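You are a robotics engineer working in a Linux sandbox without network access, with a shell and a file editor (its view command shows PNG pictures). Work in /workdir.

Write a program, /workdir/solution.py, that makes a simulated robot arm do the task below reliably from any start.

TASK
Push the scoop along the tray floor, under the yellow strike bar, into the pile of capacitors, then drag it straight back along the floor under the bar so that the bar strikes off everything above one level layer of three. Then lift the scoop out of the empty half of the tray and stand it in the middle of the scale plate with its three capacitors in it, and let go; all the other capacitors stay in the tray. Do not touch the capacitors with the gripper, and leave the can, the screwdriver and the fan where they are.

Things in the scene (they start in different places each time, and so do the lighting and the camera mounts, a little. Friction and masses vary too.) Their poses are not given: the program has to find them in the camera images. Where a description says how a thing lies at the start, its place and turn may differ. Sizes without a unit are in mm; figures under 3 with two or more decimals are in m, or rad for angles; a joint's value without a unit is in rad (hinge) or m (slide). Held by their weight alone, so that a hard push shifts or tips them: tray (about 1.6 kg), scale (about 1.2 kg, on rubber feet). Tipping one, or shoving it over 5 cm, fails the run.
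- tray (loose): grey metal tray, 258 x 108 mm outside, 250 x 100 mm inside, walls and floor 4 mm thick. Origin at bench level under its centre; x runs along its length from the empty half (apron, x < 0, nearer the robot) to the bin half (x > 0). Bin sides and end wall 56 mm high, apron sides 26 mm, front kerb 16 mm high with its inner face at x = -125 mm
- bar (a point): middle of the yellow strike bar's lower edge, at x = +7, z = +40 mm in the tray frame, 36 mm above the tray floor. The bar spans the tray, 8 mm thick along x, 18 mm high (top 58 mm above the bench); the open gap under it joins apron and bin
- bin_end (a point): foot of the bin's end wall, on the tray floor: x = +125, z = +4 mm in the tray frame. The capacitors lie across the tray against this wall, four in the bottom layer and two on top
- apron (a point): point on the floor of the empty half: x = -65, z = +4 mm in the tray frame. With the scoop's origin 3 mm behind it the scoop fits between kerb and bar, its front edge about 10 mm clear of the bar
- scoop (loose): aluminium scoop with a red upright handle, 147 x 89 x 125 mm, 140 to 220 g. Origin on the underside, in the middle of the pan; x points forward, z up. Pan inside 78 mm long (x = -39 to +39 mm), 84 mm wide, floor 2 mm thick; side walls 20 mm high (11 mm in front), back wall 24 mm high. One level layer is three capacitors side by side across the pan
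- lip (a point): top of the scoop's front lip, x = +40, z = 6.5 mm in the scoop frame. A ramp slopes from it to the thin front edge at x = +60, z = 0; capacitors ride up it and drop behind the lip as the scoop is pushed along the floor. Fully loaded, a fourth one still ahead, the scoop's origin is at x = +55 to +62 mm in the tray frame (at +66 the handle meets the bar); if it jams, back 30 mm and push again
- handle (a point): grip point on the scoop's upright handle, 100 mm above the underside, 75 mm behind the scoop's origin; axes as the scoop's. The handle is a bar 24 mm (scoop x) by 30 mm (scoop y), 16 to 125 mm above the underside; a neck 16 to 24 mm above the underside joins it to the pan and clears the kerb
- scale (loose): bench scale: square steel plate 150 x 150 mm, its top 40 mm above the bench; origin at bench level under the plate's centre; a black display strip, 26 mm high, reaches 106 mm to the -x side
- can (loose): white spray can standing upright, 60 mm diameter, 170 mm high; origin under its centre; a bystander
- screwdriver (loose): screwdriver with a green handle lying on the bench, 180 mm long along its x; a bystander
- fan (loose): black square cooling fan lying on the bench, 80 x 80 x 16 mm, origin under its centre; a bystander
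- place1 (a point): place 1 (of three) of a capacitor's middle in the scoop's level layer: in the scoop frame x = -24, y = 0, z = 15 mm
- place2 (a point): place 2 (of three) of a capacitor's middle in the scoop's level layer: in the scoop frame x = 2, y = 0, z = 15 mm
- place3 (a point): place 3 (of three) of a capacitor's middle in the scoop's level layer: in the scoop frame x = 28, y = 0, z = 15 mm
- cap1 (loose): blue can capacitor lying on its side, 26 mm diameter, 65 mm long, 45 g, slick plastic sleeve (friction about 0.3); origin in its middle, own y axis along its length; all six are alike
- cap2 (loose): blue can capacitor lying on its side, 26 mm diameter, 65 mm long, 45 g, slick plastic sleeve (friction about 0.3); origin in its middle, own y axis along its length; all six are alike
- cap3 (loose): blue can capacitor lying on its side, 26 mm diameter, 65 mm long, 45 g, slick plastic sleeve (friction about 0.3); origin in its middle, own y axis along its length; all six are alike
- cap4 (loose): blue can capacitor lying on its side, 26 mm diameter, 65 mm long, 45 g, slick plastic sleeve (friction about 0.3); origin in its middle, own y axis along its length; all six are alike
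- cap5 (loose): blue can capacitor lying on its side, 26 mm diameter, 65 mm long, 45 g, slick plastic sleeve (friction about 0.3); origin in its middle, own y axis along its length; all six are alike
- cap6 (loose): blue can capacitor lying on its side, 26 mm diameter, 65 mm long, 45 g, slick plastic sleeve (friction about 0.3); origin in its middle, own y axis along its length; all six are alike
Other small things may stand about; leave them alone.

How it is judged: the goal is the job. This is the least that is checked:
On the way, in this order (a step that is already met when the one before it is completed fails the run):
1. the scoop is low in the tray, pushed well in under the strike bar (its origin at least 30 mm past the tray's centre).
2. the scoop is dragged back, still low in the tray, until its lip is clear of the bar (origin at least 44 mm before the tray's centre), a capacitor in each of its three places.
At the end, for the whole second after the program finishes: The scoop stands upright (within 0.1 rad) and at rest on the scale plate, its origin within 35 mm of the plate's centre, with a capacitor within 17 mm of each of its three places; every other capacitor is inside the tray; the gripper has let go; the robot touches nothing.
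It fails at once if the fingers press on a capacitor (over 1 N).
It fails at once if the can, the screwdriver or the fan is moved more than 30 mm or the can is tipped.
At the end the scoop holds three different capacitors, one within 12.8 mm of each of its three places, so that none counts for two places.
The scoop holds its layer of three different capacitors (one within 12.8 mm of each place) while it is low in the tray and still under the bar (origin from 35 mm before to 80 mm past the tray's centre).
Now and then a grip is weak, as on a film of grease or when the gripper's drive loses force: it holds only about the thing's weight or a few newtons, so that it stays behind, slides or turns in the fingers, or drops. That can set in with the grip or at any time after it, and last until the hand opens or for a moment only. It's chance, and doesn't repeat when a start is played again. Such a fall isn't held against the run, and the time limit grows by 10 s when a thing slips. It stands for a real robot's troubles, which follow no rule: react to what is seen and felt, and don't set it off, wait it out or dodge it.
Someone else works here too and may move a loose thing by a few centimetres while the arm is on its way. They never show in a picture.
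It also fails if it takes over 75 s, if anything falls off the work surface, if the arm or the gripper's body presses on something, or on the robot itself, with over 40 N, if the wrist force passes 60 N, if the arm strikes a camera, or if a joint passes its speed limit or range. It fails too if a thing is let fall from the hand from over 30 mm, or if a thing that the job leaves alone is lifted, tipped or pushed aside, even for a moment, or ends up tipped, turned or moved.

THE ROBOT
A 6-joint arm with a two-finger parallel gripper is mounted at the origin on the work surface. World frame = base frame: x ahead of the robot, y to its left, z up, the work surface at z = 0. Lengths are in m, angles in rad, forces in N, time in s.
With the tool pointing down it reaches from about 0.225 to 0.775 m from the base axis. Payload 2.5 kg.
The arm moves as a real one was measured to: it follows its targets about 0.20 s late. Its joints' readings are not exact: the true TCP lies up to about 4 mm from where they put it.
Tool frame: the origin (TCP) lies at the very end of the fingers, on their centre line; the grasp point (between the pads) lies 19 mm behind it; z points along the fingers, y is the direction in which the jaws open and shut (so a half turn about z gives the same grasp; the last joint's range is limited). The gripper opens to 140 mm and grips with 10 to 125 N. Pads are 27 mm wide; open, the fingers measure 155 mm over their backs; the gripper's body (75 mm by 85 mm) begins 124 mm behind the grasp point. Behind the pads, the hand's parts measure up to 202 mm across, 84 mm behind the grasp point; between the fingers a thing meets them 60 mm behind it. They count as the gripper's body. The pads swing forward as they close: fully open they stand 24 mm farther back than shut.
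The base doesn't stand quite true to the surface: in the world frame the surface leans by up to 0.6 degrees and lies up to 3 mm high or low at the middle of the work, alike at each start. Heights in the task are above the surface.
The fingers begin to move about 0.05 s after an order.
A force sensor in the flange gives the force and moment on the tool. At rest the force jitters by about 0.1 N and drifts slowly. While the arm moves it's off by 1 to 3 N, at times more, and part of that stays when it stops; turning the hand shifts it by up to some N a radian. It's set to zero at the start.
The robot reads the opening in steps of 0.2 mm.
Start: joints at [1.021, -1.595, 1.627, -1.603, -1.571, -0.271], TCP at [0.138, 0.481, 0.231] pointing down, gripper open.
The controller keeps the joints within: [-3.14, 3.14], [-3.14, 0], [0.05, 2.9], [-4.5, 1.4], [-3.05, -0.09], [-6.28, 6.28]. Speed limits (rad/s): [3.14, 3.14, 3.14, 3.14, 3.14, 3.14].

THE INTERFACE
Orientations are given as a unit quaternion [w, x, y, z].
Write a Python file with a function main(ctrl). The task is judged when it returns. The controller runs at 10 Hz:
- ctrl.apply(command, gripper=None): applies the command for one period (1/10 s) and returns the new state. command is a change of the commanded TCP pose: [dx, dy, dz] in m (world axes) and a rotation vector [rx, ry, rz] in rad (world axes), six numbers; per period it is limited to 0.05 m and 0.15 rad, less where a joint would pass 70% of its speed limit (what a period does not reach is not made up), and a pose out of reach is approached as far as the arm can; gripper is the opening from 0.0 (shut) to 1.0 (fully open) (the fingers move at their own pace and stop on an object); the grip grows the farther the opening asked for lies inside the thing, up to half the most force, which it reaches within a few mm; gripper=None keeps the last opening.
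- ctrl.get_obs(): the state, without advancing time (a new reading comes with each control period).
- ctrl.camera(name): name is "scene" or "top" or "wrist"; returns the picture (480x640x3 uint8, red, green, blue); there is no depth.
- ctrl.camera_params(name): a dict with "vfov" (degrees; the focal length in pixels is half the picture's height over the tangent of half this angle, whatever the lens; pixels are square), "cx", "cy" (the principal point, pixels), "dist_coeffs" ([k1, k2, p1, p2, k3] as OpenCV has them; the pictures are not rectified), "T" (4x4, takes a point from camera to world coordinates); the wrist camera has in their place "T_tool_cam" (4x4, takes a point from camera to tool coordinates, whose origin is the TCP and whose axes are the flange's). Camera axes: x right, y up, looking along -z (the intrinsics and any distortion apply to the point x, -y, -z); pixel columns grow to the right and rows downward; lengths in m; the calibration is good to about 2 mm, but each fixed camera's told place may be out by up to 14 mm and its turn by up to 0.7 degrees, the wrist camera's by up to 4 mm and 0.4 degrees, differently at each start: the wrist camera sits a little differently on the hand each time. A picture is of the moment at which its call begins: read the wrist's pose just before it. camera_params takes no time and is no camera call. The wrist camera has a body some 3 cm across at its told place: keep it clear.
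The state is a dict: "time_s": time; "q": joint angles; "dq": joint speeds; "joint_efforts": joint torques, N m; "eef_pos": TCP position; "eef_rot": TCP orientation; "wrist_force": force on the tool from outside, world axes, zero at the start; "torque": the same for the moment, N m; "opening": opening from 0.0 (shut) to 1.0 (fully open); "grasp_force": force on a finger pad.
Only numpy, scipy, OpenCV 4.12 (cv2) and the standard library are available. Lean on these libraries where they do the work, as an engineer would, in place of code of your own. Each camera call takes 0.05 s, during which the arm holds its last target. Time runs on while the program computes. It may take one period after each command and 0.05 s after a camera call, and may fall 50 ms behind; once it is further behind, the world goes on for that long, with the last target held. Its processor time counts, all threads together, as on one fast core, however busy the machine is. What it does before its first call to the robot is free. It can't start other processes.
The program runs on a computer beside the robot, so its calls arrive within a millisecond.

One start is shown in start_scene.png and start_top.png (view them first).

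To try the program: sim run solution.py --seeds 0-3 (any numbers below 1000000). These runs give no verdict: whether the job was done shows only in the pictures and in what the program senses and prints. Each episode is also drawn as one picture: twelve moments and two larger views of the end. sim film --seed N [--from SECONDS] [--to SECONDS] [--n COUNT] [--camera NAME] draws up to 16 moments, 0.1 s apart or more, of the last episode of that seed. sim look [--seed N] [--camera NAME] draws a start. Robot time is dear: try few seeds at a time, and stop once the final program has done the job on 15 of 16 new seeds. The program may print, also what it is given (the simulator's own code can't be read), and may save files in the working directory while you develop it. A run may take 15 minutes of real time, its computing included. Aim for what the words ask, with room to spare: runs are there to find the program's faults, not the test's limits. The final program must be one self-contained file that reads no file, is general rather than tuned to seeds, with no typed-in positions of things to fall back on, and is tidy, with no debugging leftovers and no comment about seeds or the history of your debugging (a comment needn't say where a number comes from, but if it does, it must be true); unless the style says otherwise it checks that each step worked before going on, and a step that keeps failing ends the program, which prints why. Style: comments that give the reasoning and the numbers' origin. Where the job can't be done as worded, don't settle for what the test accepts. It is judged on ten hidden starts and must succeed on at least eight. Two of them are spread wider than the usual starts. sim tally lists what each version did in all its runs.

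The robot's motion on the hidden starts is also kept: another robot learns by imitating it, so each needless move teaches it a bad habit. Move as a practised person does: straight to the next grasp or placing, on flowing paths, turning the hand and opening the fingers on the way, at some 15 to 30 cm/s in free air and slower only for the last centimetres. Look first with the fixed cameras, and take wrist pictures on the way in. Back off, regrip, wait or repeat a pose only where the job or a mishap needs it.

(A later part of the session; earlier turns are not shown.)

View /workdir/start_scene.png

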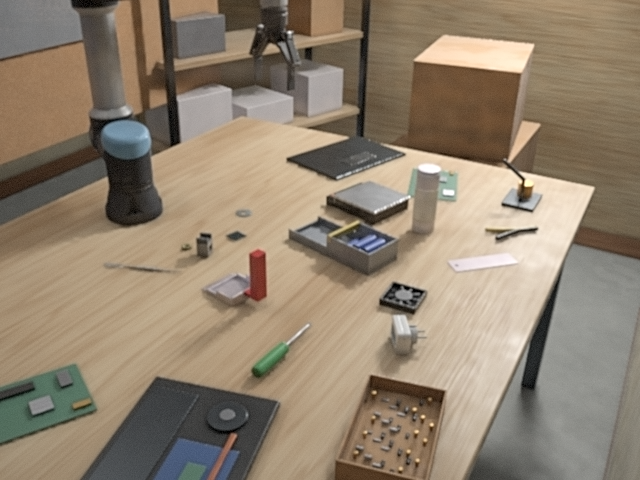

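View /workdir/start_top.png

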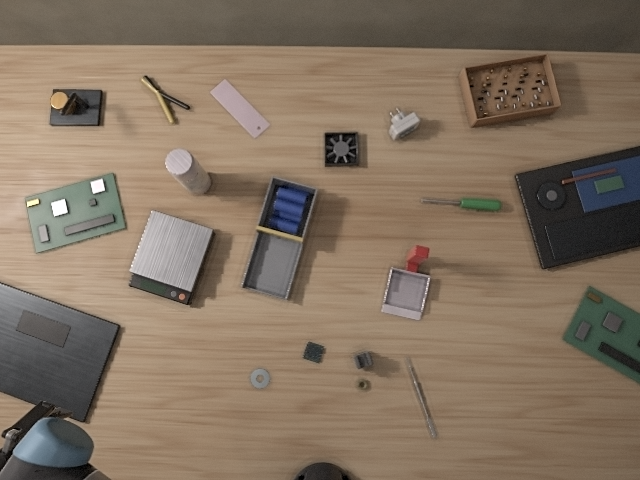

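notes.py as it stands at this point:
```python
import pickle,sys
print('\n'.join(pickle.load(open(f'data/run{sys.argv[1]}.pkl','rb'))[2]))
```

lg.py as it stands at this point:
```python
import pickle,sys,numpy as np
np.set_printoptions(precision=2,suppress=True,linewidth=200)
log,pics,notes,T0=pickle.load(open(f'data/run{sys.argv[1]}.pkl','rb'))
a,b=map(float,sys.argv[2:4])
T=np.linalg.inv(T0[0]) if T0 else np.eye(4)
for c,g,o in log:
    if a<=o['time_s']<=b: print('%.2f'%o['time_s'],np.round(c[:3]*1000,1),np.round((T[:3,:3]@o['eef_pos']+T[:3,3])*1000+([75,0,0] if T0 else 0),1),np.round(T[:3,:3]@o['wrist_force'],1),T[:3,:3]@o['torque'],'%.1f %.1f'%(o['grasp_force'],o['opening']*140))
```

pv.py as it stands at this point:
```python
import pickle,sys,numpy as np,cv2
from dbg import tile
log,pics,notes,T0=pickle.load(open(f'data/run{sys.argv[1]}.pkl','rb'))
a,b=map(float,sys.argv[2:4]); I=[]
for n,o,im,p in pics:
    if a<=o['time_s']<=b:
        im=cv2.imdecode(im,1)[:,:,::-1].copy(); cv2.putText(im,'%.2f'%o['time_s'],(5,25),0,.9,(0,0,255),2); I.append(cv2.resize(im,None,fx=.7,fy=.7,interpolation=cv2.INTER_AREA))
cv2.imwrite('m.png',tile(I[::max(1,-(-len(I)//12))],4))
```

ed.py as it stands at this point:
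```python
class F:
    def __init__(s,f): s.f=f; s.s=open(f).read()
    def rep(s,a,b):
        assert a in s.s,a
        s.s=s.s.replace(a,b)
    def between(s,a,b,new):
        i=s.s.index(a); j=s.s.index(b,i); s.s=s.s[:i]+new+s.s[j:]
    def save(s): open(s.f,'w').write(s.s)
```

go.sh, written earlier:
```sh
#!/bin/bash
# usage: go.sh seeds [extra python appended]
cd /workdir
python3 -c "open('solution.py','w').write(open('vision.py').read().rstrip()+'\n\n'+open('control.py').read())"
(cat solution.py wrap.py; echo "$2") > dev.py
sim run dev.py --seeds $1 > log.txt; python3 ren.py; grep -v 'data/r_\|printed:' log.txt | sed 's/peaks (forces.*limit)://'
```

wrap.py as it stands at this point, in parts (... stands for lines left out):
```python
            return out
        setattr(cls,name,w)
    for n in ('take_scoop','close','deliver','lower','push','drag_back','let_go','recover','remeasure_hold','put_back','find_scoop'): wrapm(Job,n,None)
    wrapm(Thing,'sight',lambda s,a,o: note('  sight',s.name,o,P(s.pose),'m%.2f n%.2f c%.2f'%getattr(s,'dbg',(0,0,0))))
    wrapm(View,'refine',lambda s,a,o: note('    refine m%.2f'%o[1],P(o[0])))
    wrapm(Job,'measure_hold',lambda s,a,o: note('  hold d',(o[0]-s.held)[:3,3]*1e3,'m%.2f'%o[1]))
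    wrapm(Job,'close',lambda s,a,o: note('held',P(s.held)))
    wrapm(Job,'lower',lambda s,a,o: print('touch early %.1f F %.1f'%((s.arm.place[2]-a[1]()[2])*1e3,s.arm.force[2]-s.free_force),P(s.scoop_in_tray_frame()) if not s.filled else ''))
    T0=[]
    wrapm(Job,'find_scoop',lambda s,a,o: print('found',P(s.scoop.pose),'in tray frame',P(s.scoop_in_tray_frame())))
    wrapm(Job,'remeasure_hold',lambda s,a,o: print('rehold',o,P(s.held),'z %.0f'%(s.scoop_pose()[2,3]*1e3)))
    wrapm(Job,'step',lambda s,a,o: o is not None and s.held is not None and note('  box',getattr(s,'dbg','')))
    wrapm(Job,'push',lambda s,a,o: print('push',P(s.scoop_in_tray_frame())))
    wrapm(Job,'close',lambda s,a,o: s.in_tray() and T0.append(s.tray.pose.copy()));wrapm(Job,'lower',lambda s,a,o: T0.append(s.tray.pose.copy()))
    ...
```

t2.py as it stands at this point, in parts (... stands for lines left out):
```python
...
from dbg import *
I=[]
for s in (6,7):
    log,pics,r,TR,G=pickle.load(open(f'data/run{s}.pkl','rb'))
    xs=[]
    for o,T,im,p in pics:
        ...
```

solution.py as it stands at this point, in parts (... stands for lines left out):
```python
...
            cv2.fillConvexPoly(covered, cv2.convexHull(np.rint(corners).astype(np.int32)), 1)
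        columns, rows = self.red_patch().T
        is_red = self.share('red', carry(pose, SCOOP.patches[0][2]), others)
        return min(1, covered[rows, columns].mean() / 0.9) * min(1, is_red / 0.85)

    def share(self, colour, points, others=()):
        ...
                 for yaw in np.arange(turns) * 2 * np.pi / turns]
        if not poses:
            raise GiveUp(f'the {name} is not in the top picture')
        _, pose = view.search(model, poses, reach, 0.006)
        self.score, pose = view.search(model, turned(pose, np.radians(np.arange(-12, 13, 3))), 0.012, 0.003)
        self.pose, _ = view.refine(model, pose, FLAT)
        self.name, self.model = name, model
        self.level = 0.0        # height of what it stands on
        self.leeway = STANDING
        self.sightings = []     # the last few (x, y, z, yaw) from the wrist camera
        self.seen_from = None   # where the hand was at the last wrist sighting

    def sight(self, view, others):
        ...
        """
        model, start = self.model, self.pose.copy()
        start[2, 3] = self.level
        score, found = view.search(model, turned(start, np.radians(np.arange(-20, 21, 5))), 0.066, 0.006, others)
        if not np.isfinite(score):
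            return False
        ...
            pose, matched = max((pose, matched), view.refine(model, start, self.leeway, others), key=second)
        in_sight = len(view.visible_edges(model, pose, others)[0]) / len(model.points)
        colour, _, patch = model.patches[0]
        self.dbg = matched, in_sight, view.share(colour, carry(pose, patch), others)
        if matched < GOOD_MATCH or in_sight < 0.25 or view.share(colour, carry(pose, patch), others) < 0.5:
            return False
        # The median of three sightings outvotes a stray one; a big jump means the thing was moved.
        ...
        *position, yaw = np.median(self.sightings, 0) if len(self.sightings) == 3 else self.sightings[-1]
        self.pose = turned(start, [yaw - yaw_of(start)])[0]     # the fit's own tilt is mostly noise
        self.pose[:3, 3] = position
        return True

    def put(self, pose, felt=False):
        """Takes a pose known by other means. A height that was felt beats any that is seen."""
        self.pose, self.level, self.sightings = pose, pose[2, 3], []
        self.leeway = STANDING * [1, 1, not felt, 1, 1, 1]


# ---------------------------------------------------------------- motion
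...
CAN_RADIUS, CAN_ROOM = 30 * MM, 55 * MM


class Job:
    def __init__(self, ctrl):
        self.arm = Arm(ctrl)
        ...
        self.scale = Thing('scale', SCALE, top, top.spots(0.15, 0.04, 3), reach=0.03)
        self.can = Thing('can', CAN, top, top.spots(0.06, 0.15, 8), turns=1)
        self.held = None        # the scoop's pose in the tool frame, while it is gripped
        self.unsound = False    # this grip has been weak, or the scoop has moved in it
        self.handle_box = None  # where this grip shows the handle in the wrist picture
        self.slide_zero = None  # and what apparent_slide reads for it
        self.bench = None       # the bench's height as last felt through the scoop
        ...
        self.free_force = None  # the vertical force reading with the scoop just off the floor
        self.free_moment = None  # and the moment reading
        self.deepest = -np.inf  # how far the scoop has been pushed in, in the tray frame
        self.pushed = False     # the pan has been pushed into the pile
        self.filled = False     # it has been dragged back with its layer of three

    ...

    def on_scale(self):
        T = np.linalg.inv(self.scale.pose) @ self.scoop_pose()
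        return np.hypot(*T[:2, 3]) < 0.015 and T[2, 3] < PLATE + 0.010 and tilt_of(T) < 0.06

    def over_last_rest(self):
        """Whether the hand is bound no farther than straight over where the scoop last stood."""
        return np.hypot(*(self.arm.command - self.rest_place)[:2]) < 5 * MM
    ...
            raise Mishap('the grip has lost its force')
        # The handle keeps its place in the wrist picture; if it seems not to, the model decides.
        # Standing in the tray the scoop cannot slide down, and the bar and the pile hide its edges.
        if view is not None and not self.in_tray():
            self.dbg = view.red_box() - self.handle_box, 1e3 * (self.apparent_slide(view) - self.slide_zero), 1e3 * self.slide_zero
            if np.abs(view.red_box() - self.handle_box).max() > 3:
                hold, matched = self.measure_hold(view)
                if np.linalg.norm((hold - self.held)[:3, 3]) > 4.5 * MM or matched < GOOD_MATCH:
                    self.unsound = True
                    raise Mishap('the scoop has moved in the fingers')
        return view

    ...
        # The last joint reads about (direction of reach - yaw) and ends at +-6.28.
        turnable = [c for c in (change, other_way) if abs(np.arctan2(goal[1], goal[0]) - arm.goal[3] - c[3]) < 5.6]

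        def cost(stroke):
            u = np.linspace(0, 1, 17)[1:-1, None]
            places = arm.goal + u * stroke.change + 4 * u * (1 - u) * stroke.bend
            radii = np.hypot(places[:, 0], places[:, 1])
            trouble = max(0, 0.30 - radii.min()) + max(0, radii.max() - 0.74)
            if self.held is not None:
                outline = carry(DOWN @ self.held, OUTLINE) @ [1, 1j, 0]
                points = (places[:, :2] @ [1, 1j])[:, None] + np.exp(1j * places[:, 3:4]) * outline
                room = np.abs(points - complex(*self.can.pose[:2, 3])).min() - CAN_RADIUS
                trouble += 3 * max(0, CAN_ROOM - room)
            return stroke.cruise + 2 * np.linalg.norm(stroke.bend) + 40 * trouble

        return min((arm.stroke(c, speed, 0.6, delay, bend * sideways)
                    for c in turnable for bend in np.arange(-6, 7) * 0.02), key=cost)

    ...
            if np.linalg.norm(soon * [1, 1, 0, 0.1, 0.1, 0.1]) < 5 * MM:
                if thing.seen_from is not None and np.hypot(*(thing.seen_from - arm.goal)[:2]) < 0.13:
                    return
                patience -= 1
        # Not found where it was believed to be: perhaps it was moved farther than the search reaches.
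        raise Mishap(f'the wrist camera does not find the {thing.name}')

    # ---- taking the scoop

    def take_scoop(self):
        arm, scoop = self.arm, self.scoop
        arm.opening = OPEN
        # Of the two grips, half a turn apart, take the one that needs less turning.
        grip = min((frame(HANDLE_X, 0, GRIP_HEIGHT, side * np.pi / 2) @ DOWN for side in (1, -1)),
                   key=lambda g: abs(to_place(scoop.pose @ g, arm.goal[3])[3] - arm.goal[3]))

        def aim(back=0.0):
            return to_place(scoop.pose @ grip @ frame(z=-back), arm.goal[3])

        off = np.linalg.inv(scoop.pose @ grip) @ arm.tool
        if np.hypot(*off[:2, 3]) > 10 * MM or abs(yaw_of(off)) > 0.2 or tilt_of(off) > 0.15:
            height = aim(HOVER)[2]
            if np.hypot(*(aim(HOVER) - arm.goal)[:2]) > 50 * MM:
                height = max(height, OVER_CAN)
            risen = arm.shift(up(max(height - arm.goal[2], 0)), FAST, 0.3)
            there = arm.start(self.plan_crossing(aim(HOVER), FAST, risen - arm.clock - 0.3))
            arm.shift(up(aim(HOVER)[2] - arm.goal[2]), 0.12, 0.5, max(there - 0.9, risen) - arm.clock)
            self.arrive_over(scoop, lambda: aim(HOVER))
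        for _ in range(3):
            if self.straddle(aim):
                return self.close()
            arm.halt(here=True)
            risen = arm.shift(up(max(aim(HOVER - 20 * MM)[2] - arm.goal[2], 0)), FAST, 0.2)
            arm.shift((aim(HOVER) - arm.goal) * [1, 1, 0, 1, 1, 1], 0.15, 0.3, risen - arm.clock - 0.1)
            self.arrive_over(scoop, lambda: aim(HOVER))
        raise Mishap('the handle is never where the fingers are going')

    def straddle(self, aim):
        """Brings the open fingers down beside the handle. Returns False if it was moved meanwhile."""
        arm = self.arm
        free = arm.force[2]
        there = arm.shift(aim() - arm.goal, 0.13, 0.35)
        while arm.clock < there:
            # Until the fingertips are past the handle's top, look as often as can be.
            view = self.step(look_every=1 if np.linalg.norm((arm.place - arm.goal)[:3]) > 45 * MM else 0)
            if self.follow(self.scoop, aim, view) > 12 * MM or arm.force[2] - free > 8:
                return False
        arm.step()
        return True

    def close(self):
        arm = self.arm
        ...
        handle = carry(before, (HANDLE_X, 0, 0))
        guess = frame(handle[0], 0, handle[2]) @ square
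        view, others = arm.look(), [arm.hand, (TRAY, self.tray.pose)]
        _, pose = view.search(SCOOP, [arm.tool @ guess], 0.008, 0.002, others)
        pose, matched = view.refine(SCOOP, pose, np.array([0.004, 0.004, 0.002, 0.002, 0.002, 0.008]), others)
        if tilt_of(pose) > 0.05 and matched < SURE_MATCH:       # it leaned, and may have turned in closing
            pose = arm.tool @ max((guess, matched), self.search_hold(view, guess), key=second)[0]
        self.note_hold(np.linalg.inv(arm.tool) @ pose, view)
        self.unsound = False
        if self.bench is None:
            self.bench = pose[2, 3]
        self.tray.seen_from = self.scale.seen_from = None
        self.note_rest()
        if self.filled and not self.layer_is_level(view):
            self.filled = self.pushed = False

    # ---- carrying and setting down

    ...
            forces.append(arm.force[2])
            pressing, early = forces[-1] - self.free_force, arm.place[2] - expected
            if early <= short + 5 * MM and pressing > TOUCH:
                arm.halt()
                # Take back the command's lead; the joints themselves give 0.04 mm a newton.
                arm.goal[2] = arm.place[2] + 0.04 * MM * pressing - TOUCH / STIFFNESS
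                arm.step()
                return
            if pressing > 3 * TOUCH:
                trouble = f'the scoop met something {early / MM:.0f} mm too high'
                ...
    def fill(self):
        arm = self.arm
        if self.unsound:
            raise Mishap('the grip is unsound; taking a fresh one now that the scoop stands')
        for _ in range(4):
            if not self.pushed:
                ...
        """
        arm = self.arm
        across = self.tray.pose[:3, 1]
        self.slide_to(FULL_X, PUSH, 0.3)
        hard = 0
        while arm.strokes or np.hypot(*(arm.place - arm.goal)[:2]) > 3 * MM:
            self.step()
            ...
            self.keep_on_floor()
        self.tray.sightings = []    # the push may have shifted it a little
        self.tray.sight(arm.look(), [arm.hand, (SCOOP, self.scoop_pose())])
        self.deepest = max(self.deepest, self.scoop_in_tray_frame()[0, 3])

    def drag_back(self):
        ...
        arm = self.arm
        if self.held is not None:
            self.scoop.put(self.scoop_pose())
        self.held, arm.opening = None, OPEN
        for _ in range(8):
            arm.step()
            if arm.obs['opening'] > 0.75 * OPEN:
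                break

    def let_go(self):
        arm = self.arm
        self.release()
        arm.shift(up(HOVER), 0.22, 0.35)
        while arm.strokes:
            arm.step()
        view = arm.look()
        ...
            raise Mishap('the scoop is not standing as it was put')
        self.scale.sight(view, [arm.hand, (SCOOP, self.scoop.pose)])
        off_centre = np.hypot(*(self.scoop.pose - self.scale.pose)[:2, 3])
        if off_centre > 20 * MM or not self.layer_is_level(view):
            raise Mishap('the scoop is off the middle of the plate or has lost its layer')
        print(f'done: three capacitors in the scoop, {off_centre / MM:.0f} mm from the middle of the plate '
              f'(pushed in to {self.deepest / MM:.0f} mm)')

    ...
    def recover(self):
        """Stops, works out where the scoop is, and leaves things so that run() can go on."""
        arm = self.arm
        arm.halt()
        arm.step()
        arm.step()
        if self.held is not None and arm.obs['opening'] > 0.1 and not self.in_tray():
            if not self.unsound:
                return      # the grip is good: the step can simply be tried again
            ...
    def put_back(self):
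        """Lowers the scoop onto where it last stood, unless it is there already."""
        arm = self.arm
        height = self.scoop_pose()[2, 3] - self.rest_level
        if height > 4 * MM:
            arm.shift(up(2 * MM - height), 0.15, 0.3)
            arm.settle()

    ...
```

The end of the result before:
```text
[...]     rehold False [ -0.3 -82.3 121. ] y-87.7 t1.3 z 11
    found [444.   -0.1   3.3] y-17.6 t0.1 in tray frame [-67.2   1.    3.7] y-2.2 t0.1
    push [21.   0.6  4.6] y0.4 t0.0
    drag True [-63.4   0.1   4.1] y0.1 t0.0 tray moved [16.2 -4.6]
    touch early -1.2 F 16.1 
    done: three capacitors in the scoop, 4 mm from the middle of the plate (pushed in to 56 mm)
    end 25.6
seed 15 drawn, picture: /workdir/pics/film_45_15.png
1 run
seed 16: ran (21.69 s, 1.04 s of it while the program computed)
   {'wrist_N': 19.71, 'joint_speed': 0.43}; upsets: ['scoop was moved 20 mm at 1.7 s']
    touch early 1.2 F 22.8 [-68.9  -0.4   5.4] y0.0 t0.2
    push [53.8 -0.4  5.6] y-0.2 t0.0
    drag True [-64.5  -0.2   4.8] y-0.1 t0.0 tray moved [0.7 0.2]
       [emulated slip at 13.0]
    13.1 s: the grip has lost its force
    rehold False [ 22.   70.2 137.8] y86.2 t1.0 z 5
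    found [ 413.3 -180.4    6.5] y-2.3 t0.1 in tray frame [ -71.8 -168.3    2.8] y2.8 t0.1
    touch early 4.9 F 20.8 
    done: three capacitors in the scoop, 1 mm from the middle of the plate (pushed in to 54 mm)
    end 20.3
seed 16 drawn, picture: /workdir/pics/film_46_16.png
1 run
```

```bash
cd /workdir; python3 notes.py 16 | grep '>'; python3 lg.py 16 7.0 8.4; python3 lg.py 16 18.5 19.4;  python3 notes.py 14 | awk '$1>7.4 && $1<16' | grep -v 'sight\|box' | cut -c1-80; python3 lg.py 14 0 30 | tr -d '[]' | awk '$10>12'; python3 pv.py 15 15 20
```

View /workdir/m.png

```text
0.18 > take_scoop
3.88 > close
4.23 > deliver
6.33 > lower
7.78 > push
9.83 > drag_back
11.53 > deliver
13.18 > recover
13.38 > remeasure_hold
14.11 > find_scoop
14.22 > take_scoop
15.97 > close
16.32 > deliver
17.97 > lower
19.17 > let_go
7.08 [-0.2 -0.  -1.7] [-69.4   0.6  88.8] [ 0.7  0.4 -3.2] [-0.01  0.04  0.02] 62.5 22.7
7.18 [-0.3 -0.  -0.6] [-69.5   0.6  84. ] [ 0.9  0.  -2.4] [-0.02  0.04  0.01] 62.5 22.7
7.28 [-0.2 -0.  -1.2] [-69.7   0.6  81.5] [ 0.5 -0.2 -2.2] [-0.03  0.05  0.  ] 62.5 22.7
7.38 [-0.  -0.  -1.2] [-69.9   0.6  79.9] [ 0.9 -0.  -2.1] [-0.01  0.04  0.01] 62.5 22.7
7.48 [ 0.   0.  -1.2] [-70.    0.6  78.6] [ 0.7  0.1 -1.9] [-0.01  0.04  0.01] 62.5 22.7
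7.58 [ 0.   0.  -1.2] [-70.1   0.6  77.3] [ 0.5 -0.1 -1.9] [-0.03  0.04  0.01] 62.5 22.7
7.68 [ 0.   0.  -1.2] [-69.6   0.4  76.5] [-1.7  1.5 11.6] [-0.   0.4  0. ] 62.8 22.7
7.78 [0.  0.  2.6] [-69.    0.2  76.2] [-3.4  2.  20.7] [-0.1   0.82 -0.05] 63.8 22.9
7.88 [ 0.7 -0.1  0. ] [-69.1   0.2  76.4] [ 2.  -1.   5.4] [-0.66 -0.73  0.02] 62.4 22.7
7.98 [ 4.  -0.4  0.3] [-69.    0.3  76.6] [-0.1 -0.6  3.6] [-0.47  0.12 -0.02] 62.8 22.7
8.08 [ 7.3 -0.7  0.2] [-67.1   0.4  76.7] [-0.6  0.3  0.3] [-0.13  0.15 -0.01] 62.6 22.7
8.18 [ 8.  -0.7  0. ] [-62.5   0.5  76.9] [ 0.1 -0.2 -1. ] [-0.05  0.1   0.01] 62.5 22.7
8.28 [ 8.  -0.7 -0.1] [-56.    0.5  77. ] [-0.  -0.  -1.5] [-0.02  0.08  0.02] 62.5 22.7
8.38 [ 8.  -0.7 -0.1] [-48.6   0.5  77.1] [ 0.5 -0.3 -1. ] [-0.05  0.05  0.01] 62.5 22.7
18.57 [ 0.   0.  -0.7] [ -51.5 -334.7  122.2] [ 1.2  0.  -3.3] [-0.06  0.12  0.02] 60.9 22.7
18.67 [ 0.   0.  -1.2] [ -51.5 -334.7  120.6] [ 1.2  0.4 -3. ] [-0.07  0.14  0.02] 60.9 22.7
18.77 [ 0.   0.  -1.2] [ -51.5 -334.7  119.4] [ 0.9 -0.3 -3.3] [-0.07  0.13  0.02] 60.9 22.7
18.87 [ 0.   0.  -1.2] [ -51.5 -334.7  118.2] [ 1.2  0.1 -3.6] [-0.06  0.13  0.02] 60.9 22.7
18.97 [ 0.   0.  -1.2] [ -51.5 -334.8  117. ] [ 0.8  0.3 -3.4] [-0.05  0.13  0.02] 60.9 22.7
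19.07 [ 0.   0.  -1.2] [ -51.2 -335.1  116.3] [-0.7  2.3  9. ] [0.34 0.13 0.09] 61.3 22.7
19.17 [0.  0.  2.5] [ -50.9 -335.5  116.1] [-1.9  2.9 17.5] [0.83 0.51 0.12] 62.2 22.7
19.27 [0. 0. 0.] [ -51.2 -335.1  115.9] [ 0.7  0.5 -0.4] [ 0.03 -0.02  0.01] 0.0 32.6
19.37 [0. 0. 0.] [ -51.3 -334.9  116. ] [0.9 0.3 0.5] [-0.01 -0.06  0.03] 0.0 57.5
7.44     refine m0.60 [516.4  81.5  70.6] y52.6 t0.4
7.44   hold d [-0.1 -0.8  1. ] m0.60
7.49     refine m0.58 [567.2   3.5   2.3] y12.8 t0.1
7.59 > recover
7.79 > remeasure_hold
7.84     refine m0.10 [510.9  38.9  83.8] y34.6 t0.4
7.84   hold d [  1.3   2.2 -12. ] m0.10
8.12     refine m0.19 [521.6  58.4  51.1] y33.9 t1.5
8.12     refine m0.18 [522.9  56.6  51.9] y34.9 t1.5
8.12     refine m0.21 [523.5  60.7  49.8] y36.5 t2.9
8.12     refine m0.19 [508.6  70.4  27.5] y34.3 t6.4
8.17     refine m0.17 [512.2  65.9  22.8] y34.7 t5.6
8.17     refine m0.18 [508.2  61.5  23.5] y36.6 t7.0
8.17     refine m0.21 [517.9  50.2  63. ] y35.6 t1.1
8.17     refine m0.19 [516.1  54.3  65.6] y35.1 t0.9
8.17     refine m0.19 [523.7  61.6  54.3] y34.3 t4.7
8.22     refine m0.17 [508.2  69.   32.7] y34.3 t6.8
8.22     refine m0.19 [505.5  72.8  29.4] y35.4 t5.0
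8.22     refine m0.24 [502.   77.8  31.1] y32.8 t6.4
8.22     refine m0.15 [528.1  59.7  63.6] y34.3 t13.3
8.27     refine m0.33 [526.7  63.5  61.8] y30.2 t16.4
8.27     refine m0.34 [527.4  62.2  61. ] y29.1 t17.9
8.27     refine m0.19 [521.2  59.3  50.2] y35.1 t7.0
8.27     refine m0.15 [523.9  59.   56.8] y34.5 t7.1
8.32     refine m0.17 [527.8  61.9  62.3] y34.1 t6.1
8.32     refine m0.19 [521.2  54.3  73.3] y32.4 t10.8
8.32     refine m0.20 [524.6  51.6  73.8] y32.7 t9.7
8.32     refine m0.21 [525.2  51.7  72.5] y33.2 t9.0
8.37     refine m0.18 [528.5  73.9  38.2] y34.3 t12.5
8.37     refine m0.17 [530.8  76.7  37.5] y33.2 t12.6
8.37     refine m0.19 [528.   83.7  38.7] y31.4 t14.7
8.47 > find_scoop
8.52     refine m0.44 [507.5 120.6   5.5] y54.7 t0.0
8.58     refine m0.18 [505.4 110.8  43.6] y59.3 t0.0
9.41     refine m0.40 [503.2 121.3  14.7] y56.0 t13.6
9.41     refine m0.41 [503.  120.5  16. ] y56.2 t13.5
9.41     refine m0.42 [502.1 120.3  17.2] y56.9 t13.5
9.41     refine m0.49 [507.7 121.    4.8] y54.4 t0.2
9.41     refine m0.48 [507.6 121.    5.1] y54.4 t0.4
9.41     refine m0.50 [507.5 121.    5.1] y54.4 t0.5
9.46     refine m0.41 [497.7 105.4  41.5] y51.3 t17.4
9.46     refine m0.41 [497.7 105.1  43.4] y51.0 t17.7
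9.46     refine m0.42 [497.4 104.5  44.5] y51.0 t17.9
9.46     refine m0.47 [506.6 122.8   5.6] y54.2 t7.0
9.46     refine m0.47 [507.1 124.4   2.2] y54.0 t6.4
9.46     refine m0.45 [507.5 125.4   0. ] y53.7 t6.4
9.46     refine m0.42 [506.9 114.4  15.3] y55.2 t3.1
9.51     refine m0.44 [507.7 119.6   6.4] y54.3 t2.0
9.51     refine m0.47 [507.4 122.2   3.6] y54.2 t2.5
9.51     refine m0.45 [508.2 120.4   4.2] y54.1 t2.9
9.51     refine m0.43 [508.2 121.6   2.6] y53.9 t2.4
9.51     refine m0.52 [507.8 122.3   2.6] y54.3 t1.4
9.56     refine m0.24 [496.4 118.4  17.2] y44.1 t22.7
9.56     refine m0.23 [498.8 118.8  19.8] y45.9 t22.7
9.56     refine m0.40 [495.2 111.2  14.4] y50.4 t17.1
9.56     refine m0.22 [502.7 119.   23.7] y50.6 t26.0
9.56     refine m0.22 [503.1 119.   25.2] y50.0 t26.4
9.56     refine m0.26 [502.2 118.9  22.2] y49.4 t25.5
10.51     refine m0.59 [508.5 121.8   4. ] y54.7 t0.0
10.57     refine m0.34 [502.3 104.4  43.7] y54.3 t0.1
11.39     refine m0.52 [506.3 124.    5. ] y55.1 t9.0
11.39     refine m0.52 [506.5 125.    2.3] y55.0 t8.9
11.39     refine m0.52 [506.2 125.7   0.6] y55.5 t8.8
11.39     refine m0.59 [509.3 123.1   0.4] y54.7 t1.0
11.39     refine m0.59 [509.3 123.2   0.1] y54.6 t1.1
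11.44     refine m0.59 [509.4 123.5  -0.6] y54.7 t1.3
11.44     refine m0.41 [503.4 111.9  29.7] y56.6 t7.4
11.44     refine m0.44 [503.  115.2  24.5] y57.6 t8.5
11.44     refine m0.48 [500.8 119.1  18.6] y59.4 t9.9
11.44     refine m0.60 [508.8 121.4   4.7] y54.7 t0.4
11.49     refine m0.59 [509.3 123.    0.5] y54.6 t1.1
11.49     refine m0.59 [509.3 123.4  -0.3] y54.6 t1.0
11.49     refine m0.52 [507.5 123.3   4.2] y54.4 t5.9
11.49     refine m0.56 [508.  123.8   0.8] y54.8 t3.6
11.49     refine m0.58 [508.8 124.6  -2.1] y54.6 t2.6
11.49     refine m0.36 [499.5 126.8  11.1] y58.0 t19.8
11.54     refine m0.40 [496.8 128.7   6.3] y61.1 t19.3
11.54     refine m0.38 [502.1 127.2   2.4] y60.6 t20.9
11.54     refine m0.42 [504.4 123.8   9.8] y56.5 t14.1
11.54     refine m0.52 [501.1 127.    3.8] y58.3 t11.1
11.54     refine m0.52 [501.4 128.    1.3] y58.3 t11.0
11.54     refine m0.46 [498.7 114.4  31. ] y60.5 t10.2
11.54     refine m0.45 [499.1 114.9  28.9] y59.5 t10.5
11.59     refine m0.46 [499.8 117.4  23.3] y59.6 t10.2
12.54     refine m0.64 [509.1 121.7   5.2] y54.7 t0.1
12.60     refine m0.34 [505.8 107.7  40.6] y56.5 t0.0
12.60 > take_scoop
12.60 cross [ 17.2  63.8  -0.  394.    1.8  -1.6] [-0.  0.  0.  0.  0.  0.] 0.35
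12.85     refine m0.64 [509.2 121.8   5.5] y54.6 t0.1
13.10     refine m0.66 [509.2 122.    5.5] y54.6 t0.1
13.35     refine m0.68 [508.7 122.1   6.5] y54.6 t0.2
13.50     refine m0.67 [508.7 122.4   5.5] y54.6 t0.1
13.65     refine m0.68 [508.5 122.3   5.3] y54.5 t0.1
13.80     refine m0.69 [508.3 122.1   5.1] y54.7 t0.1
13.95     refine m0.69 [507.9 121.9   4.8] y54.7 t0.1
14.10     refine m0.65 [507.6 121.7   4. ] y54.7 t0.1
14.25     refine m0.59 [507.4 121.9   3.2] y54.7 t0.2
14.45 > close
14.80     refine m0.51 [508.3 123.2   1.5] y54.8 t0.2
14.80 held [ -1.2 -76.1  75.7] y-90.1 t0.0
14.80 > deliver
15.45 cross [ -39.7  -90.3   -0.  -736.8   -1.2    1. ] [ 0. -0.  0.  0.  0.  0.
15.70     refine m0.58 [565.5   3.3  -0.3] y12.9 t0.1
15.70     refine m0.59 [565.6   3.3  -0.1] y12.9 t0.1
15.95     refine m0.55 [565.5   3.4   0.3] y12.8 t0.1
15.95     refine m0.55 [565.5   3.4   0.6] y12.8 t0.1
14.75 0. 0. 0. -11.2  77.8  75.  -7.4  1.4 24.9 0.47 2.4  0.17 62.3 22.9
14.90 0.  0.  2.2 -11.1  77.7  75.  -7.8  1.5 24.  0.51 2.51 0.18 62.4 22.9
```

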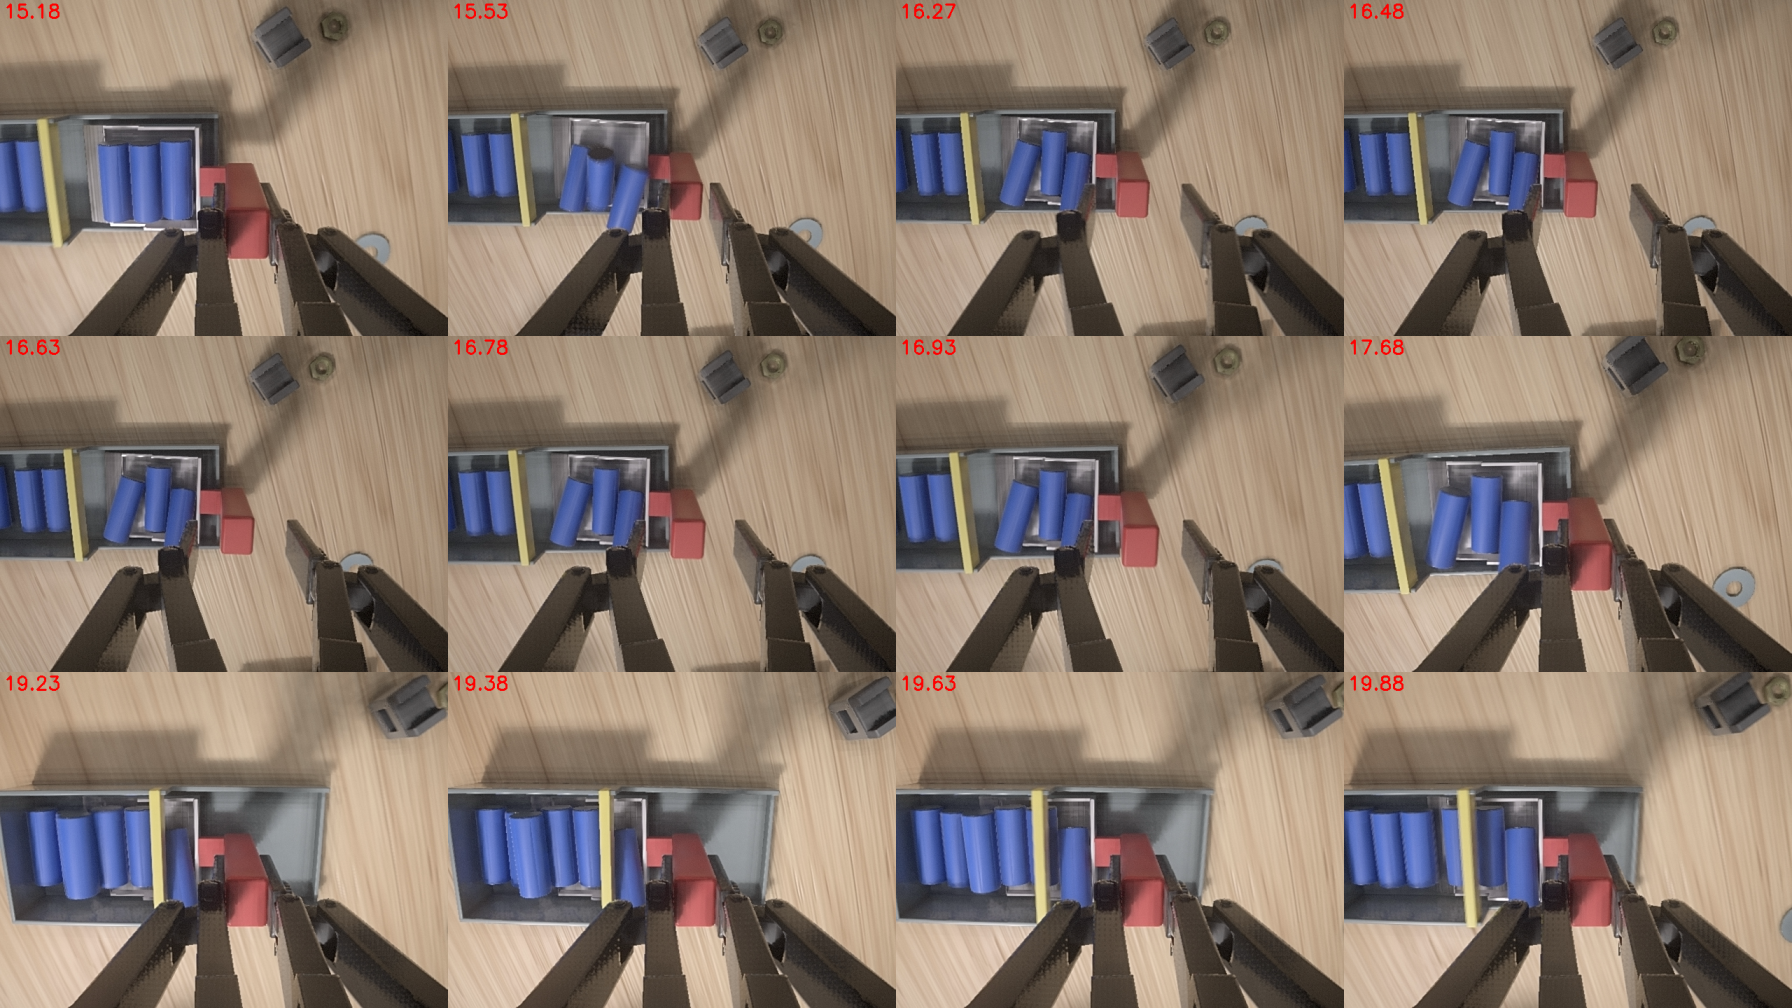

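```bash
cd /workdir; python3 - <<'E'
from ed import F
c=F('control.py')
c.rep("covered[rows, columns].mean() / 0.9) * min(1, is_red / 0.85)","covered[rows, columns].mean() / 0.85) * min(1, is_red / 0.7)")
c.rep("        self.dbg = matched, in_sight, view.share(colour, carry(pose, patch), others)\n","")
c.between("            self.dbg = view.red_box()","            if np.abs(view.red_box()","")
c.rep("""        if view is not None and not self.in_tray():
            if np.abs(view.red_box() - self.handle_box).max() > 3:
                hold, matched = self.measure_hold(view)
                if np.linalg.norm((hold - self.held)[:3, 3]) > 4.5 * MM or matched < GOOD_MATCH:
                    self.unsound = True
                    raise Mishap('the scoop has moved in the fingers')
""","""        if view is not None and not self.in_tray() and np.abs(view.red_box() - self.handle_box).max() > 3:
            hold, matched = self.measure_hold(view)
            if np.linalg.norm((hold - self.held)[:3, 3]) > 4.5 * MM or matched < GOOD_MATCH:
                self.unsound = True
                raise Mishap('the scoop has moved in the fingers')
""")
c.rep("self.score, pose = view","_, pose = view")
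c.rep("        self.leeway = STANDING\n","        self.leeway = STANDING\n        self.reach = 0.066      # how far from the belief a wrist picture is searched\n")
c.rep("np.arange(-20, 21, 5))), 0.066, 0.006","np.arange(-20, 21, 5))), self.reach, 0.006")
c.rep("""                patience -= 1
        # Not found where it was believed to be: perhaps it was moved farther than the search reaches.
""","""                patience -= 1
                if patience < 8:
                    thing.reach = 0.12      # perhaps it was moved farther than usual
""")
c.between("        def cost(stroke):","        return min((arm.stroke",'''        def cost(stroke):
            u = np.linspace(0, 1, 25)[:, None]
            places = arm.goal + u * stroke.change + 4 * u * (1 - u) * stroke.bend
            radii = np.hypot(places[:, 0], places[:, 1])
            trouble = shortfall(radii, 0.30) + shortfall(-radii, -0.74)
            if self.held is not None:
                outline = carry(DOWN @ self.held, OUTLINE) @ [1, 1j, 0]     # as complex numbers
                points = (places[:, :2] @ [1, 1j])[:, None] + np.exp(1j * places[:, 3:4]) * outline
                room = np.abs(points - complex(*self.can.pose[:2, 3])).min(1) - CAN_RADIUS
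                trouble += 3 * shortfall(room, CAN_ROOM)
            return stroke.cruise + 2 * np.linalg.norm(stroke.bend) + 40 * trouble

''')
c.rep("class Job:",'''def shortfall(values, wanted):
    """By how much values along a path dip below what is wanted, or below its ends if they are lower."""
    return max(0, min(wanted, values[0], values[-1]) - values.min())


class Job:''')
c.between("    def take_scoop","    def straddle",'''    def take_scoop(self):
        arm, scoop = self.arm, self.scoop
        arm.opening = OPEN
        # Of the two grips, half a turn apart, take the one that needs less turning.
        grip = min((frame(HANDLE_X, 0, 0, side * np.pi / 2) @ DOWN for side in (1, -1)),
                   key=lambda g: abs(to_place(scoop.pose @ g, arm.goal[3])[3] - arm.goal[3]))

        def aim(height=HOVER):
            return to_place(scoop.pose @ frame(z=height) @ grip, arm.goal[3])

        off = np.linalg.inv(scoop.pose @ grip) @ arm.tool
        if np.hypot(*off[:2, 3]) > 10 * MM or abs(yaw_of(off)) > 0.2 or tilt_of(off) > 0.15:
            cruising = max(aim()[2], OVER_CAN if np.hypot(*(aim() - arm.goal)[:2]) > 50 * MM else 0)
            risen = arm.shift(up(max(cruising - arm.goal[2], 0)), FAST, 0.3)
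            there = arm.start(self.plan_crossing(aim(), FAST, risen - arm.clock - 0.3))
            arm.shift(up(aim()[2] - arm.goal[2]), 0.12, 0.5, max(there - 0.9, risen) - arm.clock)
            self.arrive_over(scoop, aim)
        for _ in range(3):
            # The fingers' links are 36 mm thick and stand out 75 mm along the jaws' line. If the can
            # is there (give or take 15 mm), a higher, narrower grip keeps them above and short of it.
            along, across = np.abs(carry(np.linalg.inv(scoop.pose @ frame(HANDLE_X)), self.can.pose[:3, 3])[:2])
            cramped = along < CAN_RADIUS + 90 * MM and across < CAN_RADIUS + 33 * MM
            height, arm.opening = (HIGH_GRIP, NARROW) if cramped else (GRIP_HEIGHT, OPEN)
            if self.straddle(lambda: aim(height)):
                self.close()
                self.unsound = cramped      # too short a hold to push with
                return
            arm.halt(here=True)
            risen = arm.shift(up(max(aim(HOVER - 20 * MM)[2] - arm.goal[2], 0)), FAST, 0.2)
            arm.shift((aim() - arm.goal) * [1, 1, 0, 1, 1, 1], 0.15, 0.3, risen - arm.clock - 0.1)
            self.arrive_over(scoop, aim)
        raise Mishap('the handle is never where the fingers are going')

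''')
c.between("        while arm.clock < there:\n            # Until","        return True\n\n    def close",'''        # The fingers take 0.25 s to shut, in which the arm makes up its last 5 mm.
        while arm.clock < there or (arm.place[2] - arm.goal[2] > 5 * MM and arm.clock < there + 0.5):
            # Until the fingertips are past the handle's top, look as often as can be.
            above = carry(np.linalg.inv(self.scoop.pose), arm.place[:3])[2] > 118 * MM
            moved = self.follow(self.scoop, aim, self.step(look_every=1 if above else 0))
            if moved > 10 * MM or arm.force[2] - free > 8:
                return False
''')
c.rep("        self.unsound = False\n        if self.bench","        if self.bench")
c.between("OPEN = 60","OVER_CAN",'''OPEN, NARROW = 60 / 140, 46 / 140       # 18 or 11 mm of room on either side of the 24 mm handle
# Heights of the fingertips above the scoop's underside:
GRIP_HEIGHT = 70 * MM       # 55 mm of pad on the handle, and 16 mm over the bar when pushed in
HIGH_GRIP = 98 * MM         # the links, from 72 mm up the fingers, are then above the 170 mm can
HOVER = 165 * MM            # 40 mm over the handle's top

''')
c.rep("            self.filled = self.pushed = False\n","            print('the fall has upset the layer; filling again (a capacitor outside the tray is past help)')\n            self.filled = self.pushed = False\n")
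c.rep("the grip is unsound; taking a fresh one now that the scoop stands","taking a better grip now that the scoop stands in the tray")
c.rep("# this grip has been weak, or the scoop has moved in it","# this grip is short, has been weak, or has let the scoop move")
c.rep("        self.slide_to(FULL_X, PUSH, 0.3)\n","""        before = self.tray.pose
        # A brisk push gets under the upper capacitors before they can drop into the row and jam it.
        # A jam at that speed shoves the tray some 17 mm, so once that has happened twice, go gently.
        self.slide_to(FULL_X, PUSH if self.shoved < 20 * MM else PUSH / 3, 0.3)
""")
c.rep("        self.deepest = max(","        self.shoved += gap(self.tray.pose, before)\n        self.deepest = max(")
c.rep("        self.pushed = False     #","        self.shoved = 0.0       # how far pushes have shifted the tray\n        self.pushed = False     #")
c.rep("T[2, 3] < PLATE + 0.010","T[2, 3] < PLATE + 0.007")
c.rep("        arm.shift(up(HOVER), 0.22, 0.35)\n","        arm.shift(up(max(self.scoop.pose[2, 3] + HOVER - arm.goal[2], 0)), 0.22, 0.35)\n")
c.rep("""        if off_centre > 20 * MM or not self.layer_is_level(view):
            raise Mishap('the scoop is off the middle of the plate or has lost its layer')
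""","""        if not self.layer_is_level(view):
            raise GiveUp('the scoop stands on the scale, but not with a level layer of three')
        if off_centre > 20 * MM:
            raise Mishap('the scoop is off the middle of the plate')
""")
c.rep("        arm.halt()\n        arm.step()\n        arm.step()\n","        arm.halt()\n        arm.goal[2] = arm.place[2]      # rise no farther: the higher the scoop, the worse its fall\n        arm.step()\n        arm.step()\n")
c.rep("""        height = self.scoop_pose()[2, 3] - self.rest_level
        if height > 4 * MM:
            arm.shift(up(2 * MM - height)""","""        height = carry(self.scoop_pose(), OUTLINE)[:, 2].min() - self.rest_level
        if height > 6 * MM:     # stop short by the measurement's error, so as not to land hard
            arm.shift(up(4 * MM - height)""")
c.rep("if arm.obs['opening'] > 0.75 * OPEN:","if arm.obs['opening'] > 0.7 * OPEN:")
c.rep("        self.held, arm.opening = None, OPEN\n","        self.held, arm.opening = None, NARROW if self.cramped() else OPEN\n")
c.between("            # The fingers' links are 36","            height, arm.opening","            cramped = self.cramped()\n")
c.rep("    def over_last_rest(",'''    def cramped(self):
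        """Whether the can stands where the fingers' links would be, give or take 15 mm.

        The links are 36 mm thick and, with the jaws open, stand out 75 mm along their line.
        """
        along, across, _ = np.abs(carry(np.linalg.inv(self.scoop.pose @ frame(HANDLE_X)), self.can.pose[:3, 3]))
        return bool(along < CAN_RADIUS + 90 * MM and across < CAN_RADIUS + 33 * MM)

    def over_last_rest(''')
c.rep("if arm.obs['opening'] > 0.7 * OPEN:","if arm.obs['opening'] > 0.9 * NARROW:")
c.rep("        arm.opening = OPEN\n        # Of the two","        arm.opening = NARROW if self.cramped() else OPEN\n        # Of the two")
c.save()
w=F('wrap.py')
w.rep(",'m%.2f n%.2f c%.2f'%getattr(s,'dbg',(0,0,0)))",")")
w.between("    wrapm(Job,'step'","    wrapm(Job,'find_scoop'","    wrapm(View,'share',lambda s,a,o: a[0] in('blue','yellow') and note('      share',a[0],'%.2f'%o))\n")
w.save()
E
./go.sh 12; ./go.sh 17-19; for s in 12 17 18 19; do python3 notes.py $s | grep 'cross'; python3 notes.py $s | grep share | awk '{printf "%s%s ",substr($3,1,1),$4}'; echo; done
cat > pl.py <<'E'
import pickle,sys,numpy as np,cv2
I=[]
for s in sys.argv[1:]:
    log=pickle.load(open(f'data/run{s}.pkl','rb'))[0]
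    t=np.array([o['time_s'] for c,g,o in log]); p=np.array([o['eef_pos'] for c,g,o in log])
    v=np.linalg.norm(np.diff(p,axis=0),axis=1)/np.diff(t)
    im=np.full((230,1400,3),255,np.uint8)
    for k in range(4): cv2.line(im,(0,220-k*60),(1400,220-k*60),(220,220,220))
    for k in range(24): cv2.line(im,(k*60,0),(k*60,230),(235,235,235))
    for y,c in ((v,(0,0,255)),(p[1:,2],(255,0,0)),(np.array([o['opening']*.14 for c,g,o in log])[1:],(0,160,0))): cv2.polylines(im,[np.c_[t[1:]*60,220-y*600].astype(np.int32)],0,c,1,cv2.LINE_AA)
    I.append(im)
cv2.imwrite('m.png',np.vstack(I))
E
python3 pl.py 12 17 18 19
```

View /workdir/m.png

```text
seed 12: ran (21.33 s, 1.78 s of it while the program computed)
   {'wrist_N': 11.86, 'joint_speed': 0.45}
    touch early -2.0 F 6.6 [-69.6  -0.1   2.1] y-0.0 t0.0
    9.7 s: taking a better grip now that the scoop stands in the tray
    found [449.7 -17.4   8.3] y-10.4 t0.9 in tray frame [-69.4  -0.6   4.1] y0.3 t0.9
    push [54.6  1.2  6.7] y-0.0 t0.9
    drag True [-63.8   0.2   4.4] y0.0 t0.9 tray moved [ 0.9 -0.8]
    touch early 4.5 F 8.8 
    done: three capacitors in the scoop, 2 mm from the middle of the plate (pushed in to 55 mm)
    end 19.9
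seed 12 drawn, picture: /workdir/pics/film_47_12.png
1 run
seed 17: ran (17.27 s, 0.52 s of it while the program computed)
   {'wrist_N': 5.59, 'joint_speed': 0.56}
    touch early -1.7 F 7.5 [-69.6   0.2   2.4] y-0.0 t0.1
    push [54.  -0.1  5.6] y0.0 t0.0
    drag True [-63.1  -0.3   4.8] y-0.1 t0.0 tray moved [0.7 0.3]
    touch early 3.2 F 8.5 
    done: three capacitors in the scoop, 2 mm from the middle of the plate (pushed in to 54 mm)
    end 15.9
seed 18: ran (19.08 s, 0.78 s of it while the program computed)
   {'wrist_N': 6.82, 'joint_speed': 0.5}; upsets: ['scoop was moved 35 mm at 2.2 s']
    touch early -1.3 F 9.2 [-69.4  -0.2   2.8] y0.0 t0.1
    push [53.9  0.3  5.7] y0.2 t0.0
    drag True [-62.9  -0.2   4.6] y0.0 t0.0 tray moved [-1.3  0.3]
    touch early 1.7 F 7.5 
    done: three capacitors in the scoop, 2 mm from the middle of the plate (pushed in to 54 mm)
    end 17.7
seed 19: ran (20.3 s, 0.5 s of it while the program computed)
   {'wrist_N': 6.71, 'joint_speed': 0.37}
    touch early 0.8 F 6.7 [-69.1   0.1   4.9] y0.1 t0.1
    push [55.1 -0.1  5.4] y-0.0 t0.0
    drag True [-62.7   0.1   4.1] y0.0 t0.0 tray moved [-1.3 -0.2]
    touch early 0.9 F 10.7 
    done: three capacitors in the scoop, 1 mm from the middle of the plate (pushed in to 55 mm)
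    end 18.9
seed 17 drawn, picture: /workdir/pics/film_50_17.png
seed 18 drawn, picture: /workdir/pics/film_50_18.png
seed 19 drawn, picture: /workdir/pics/film_50_19.png
3 run
0.18 cross [ 414.7 -742.4   -0.  -746.9   -0.    -0. ] [0. 0. 0. 0. 0. 0.] 2.8346772255904513
4.98 cross [ -188.    279.1    -0.  -2325.8    -0.4    -0.2] [-0. -0.  0.  0.  0.  0.] 2.1144069993355927
16.38 cross [150.4 185.3  -0.   -0.1  -3.9  14.7] [-0.  0.  0.  0.  0.  0.] 0.9943677399557316

0.17 cross [ 393.2 -114.7   -0.  1301.     0.    -0. ] [0. 0. 0. 0. 0. 0.] 1.3652376975822687
3.98 cross [-201.3 -384.2   -0.  2031.6   -0.5    0.7] [ 0. -0.  0.  0.  0.  0.] 1.8468897873179548
12.07 cross [ -13.3 -323.8   -0.     0.    -0.    -0. ] [ 0. -0.  0.  0.  0.  0.] 1.3503433730491827

0.17 cross [ 410.6 -235.3   -0.   589.    -0.1    0.1] [0. 0. 0. 0. 0. 0.] 1.5774861224040433
4.92 cross [-189.4 -300.4   -0.  2564.2    0.5    0.6] [ 0. -0.  0.  0.  0.  0.] 2.331068158707995
13.73 cross [ -74.  -285.    -0.    -0.1   -0.     0. ] [ 0. -0.  0.  0.  0.  0.] 1.226929194031254

0.21 cross [ 403.1 -801.6   -0.   386.8   -0.    -0. ] [0. 0. 0. 0. 0. 0.] 2.9907467856979424
5.61 cross [ -81.3  326.6   -0.  2775.3   -0.7    0.9] [-0. -0.  0.  0.  0.  0.] 2.523013412847897
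14.31 cross [-23.2 384.9  -0.    1.    0.    0. ] [-0. -0.  0.  0.  0.  0.] 1.6064640877405565

Traceback (most recent call last):
  File "<stdin>", line 138, in <module>
  File "/workdir/ed.py", line 7, in between
    i=s.s.index(a); j=s.s.index(b,i); s.s=s.s[:i]+new+s.s[j:]
                      ~~~~~~~~~^^^^^
ValueError: substring not found
```

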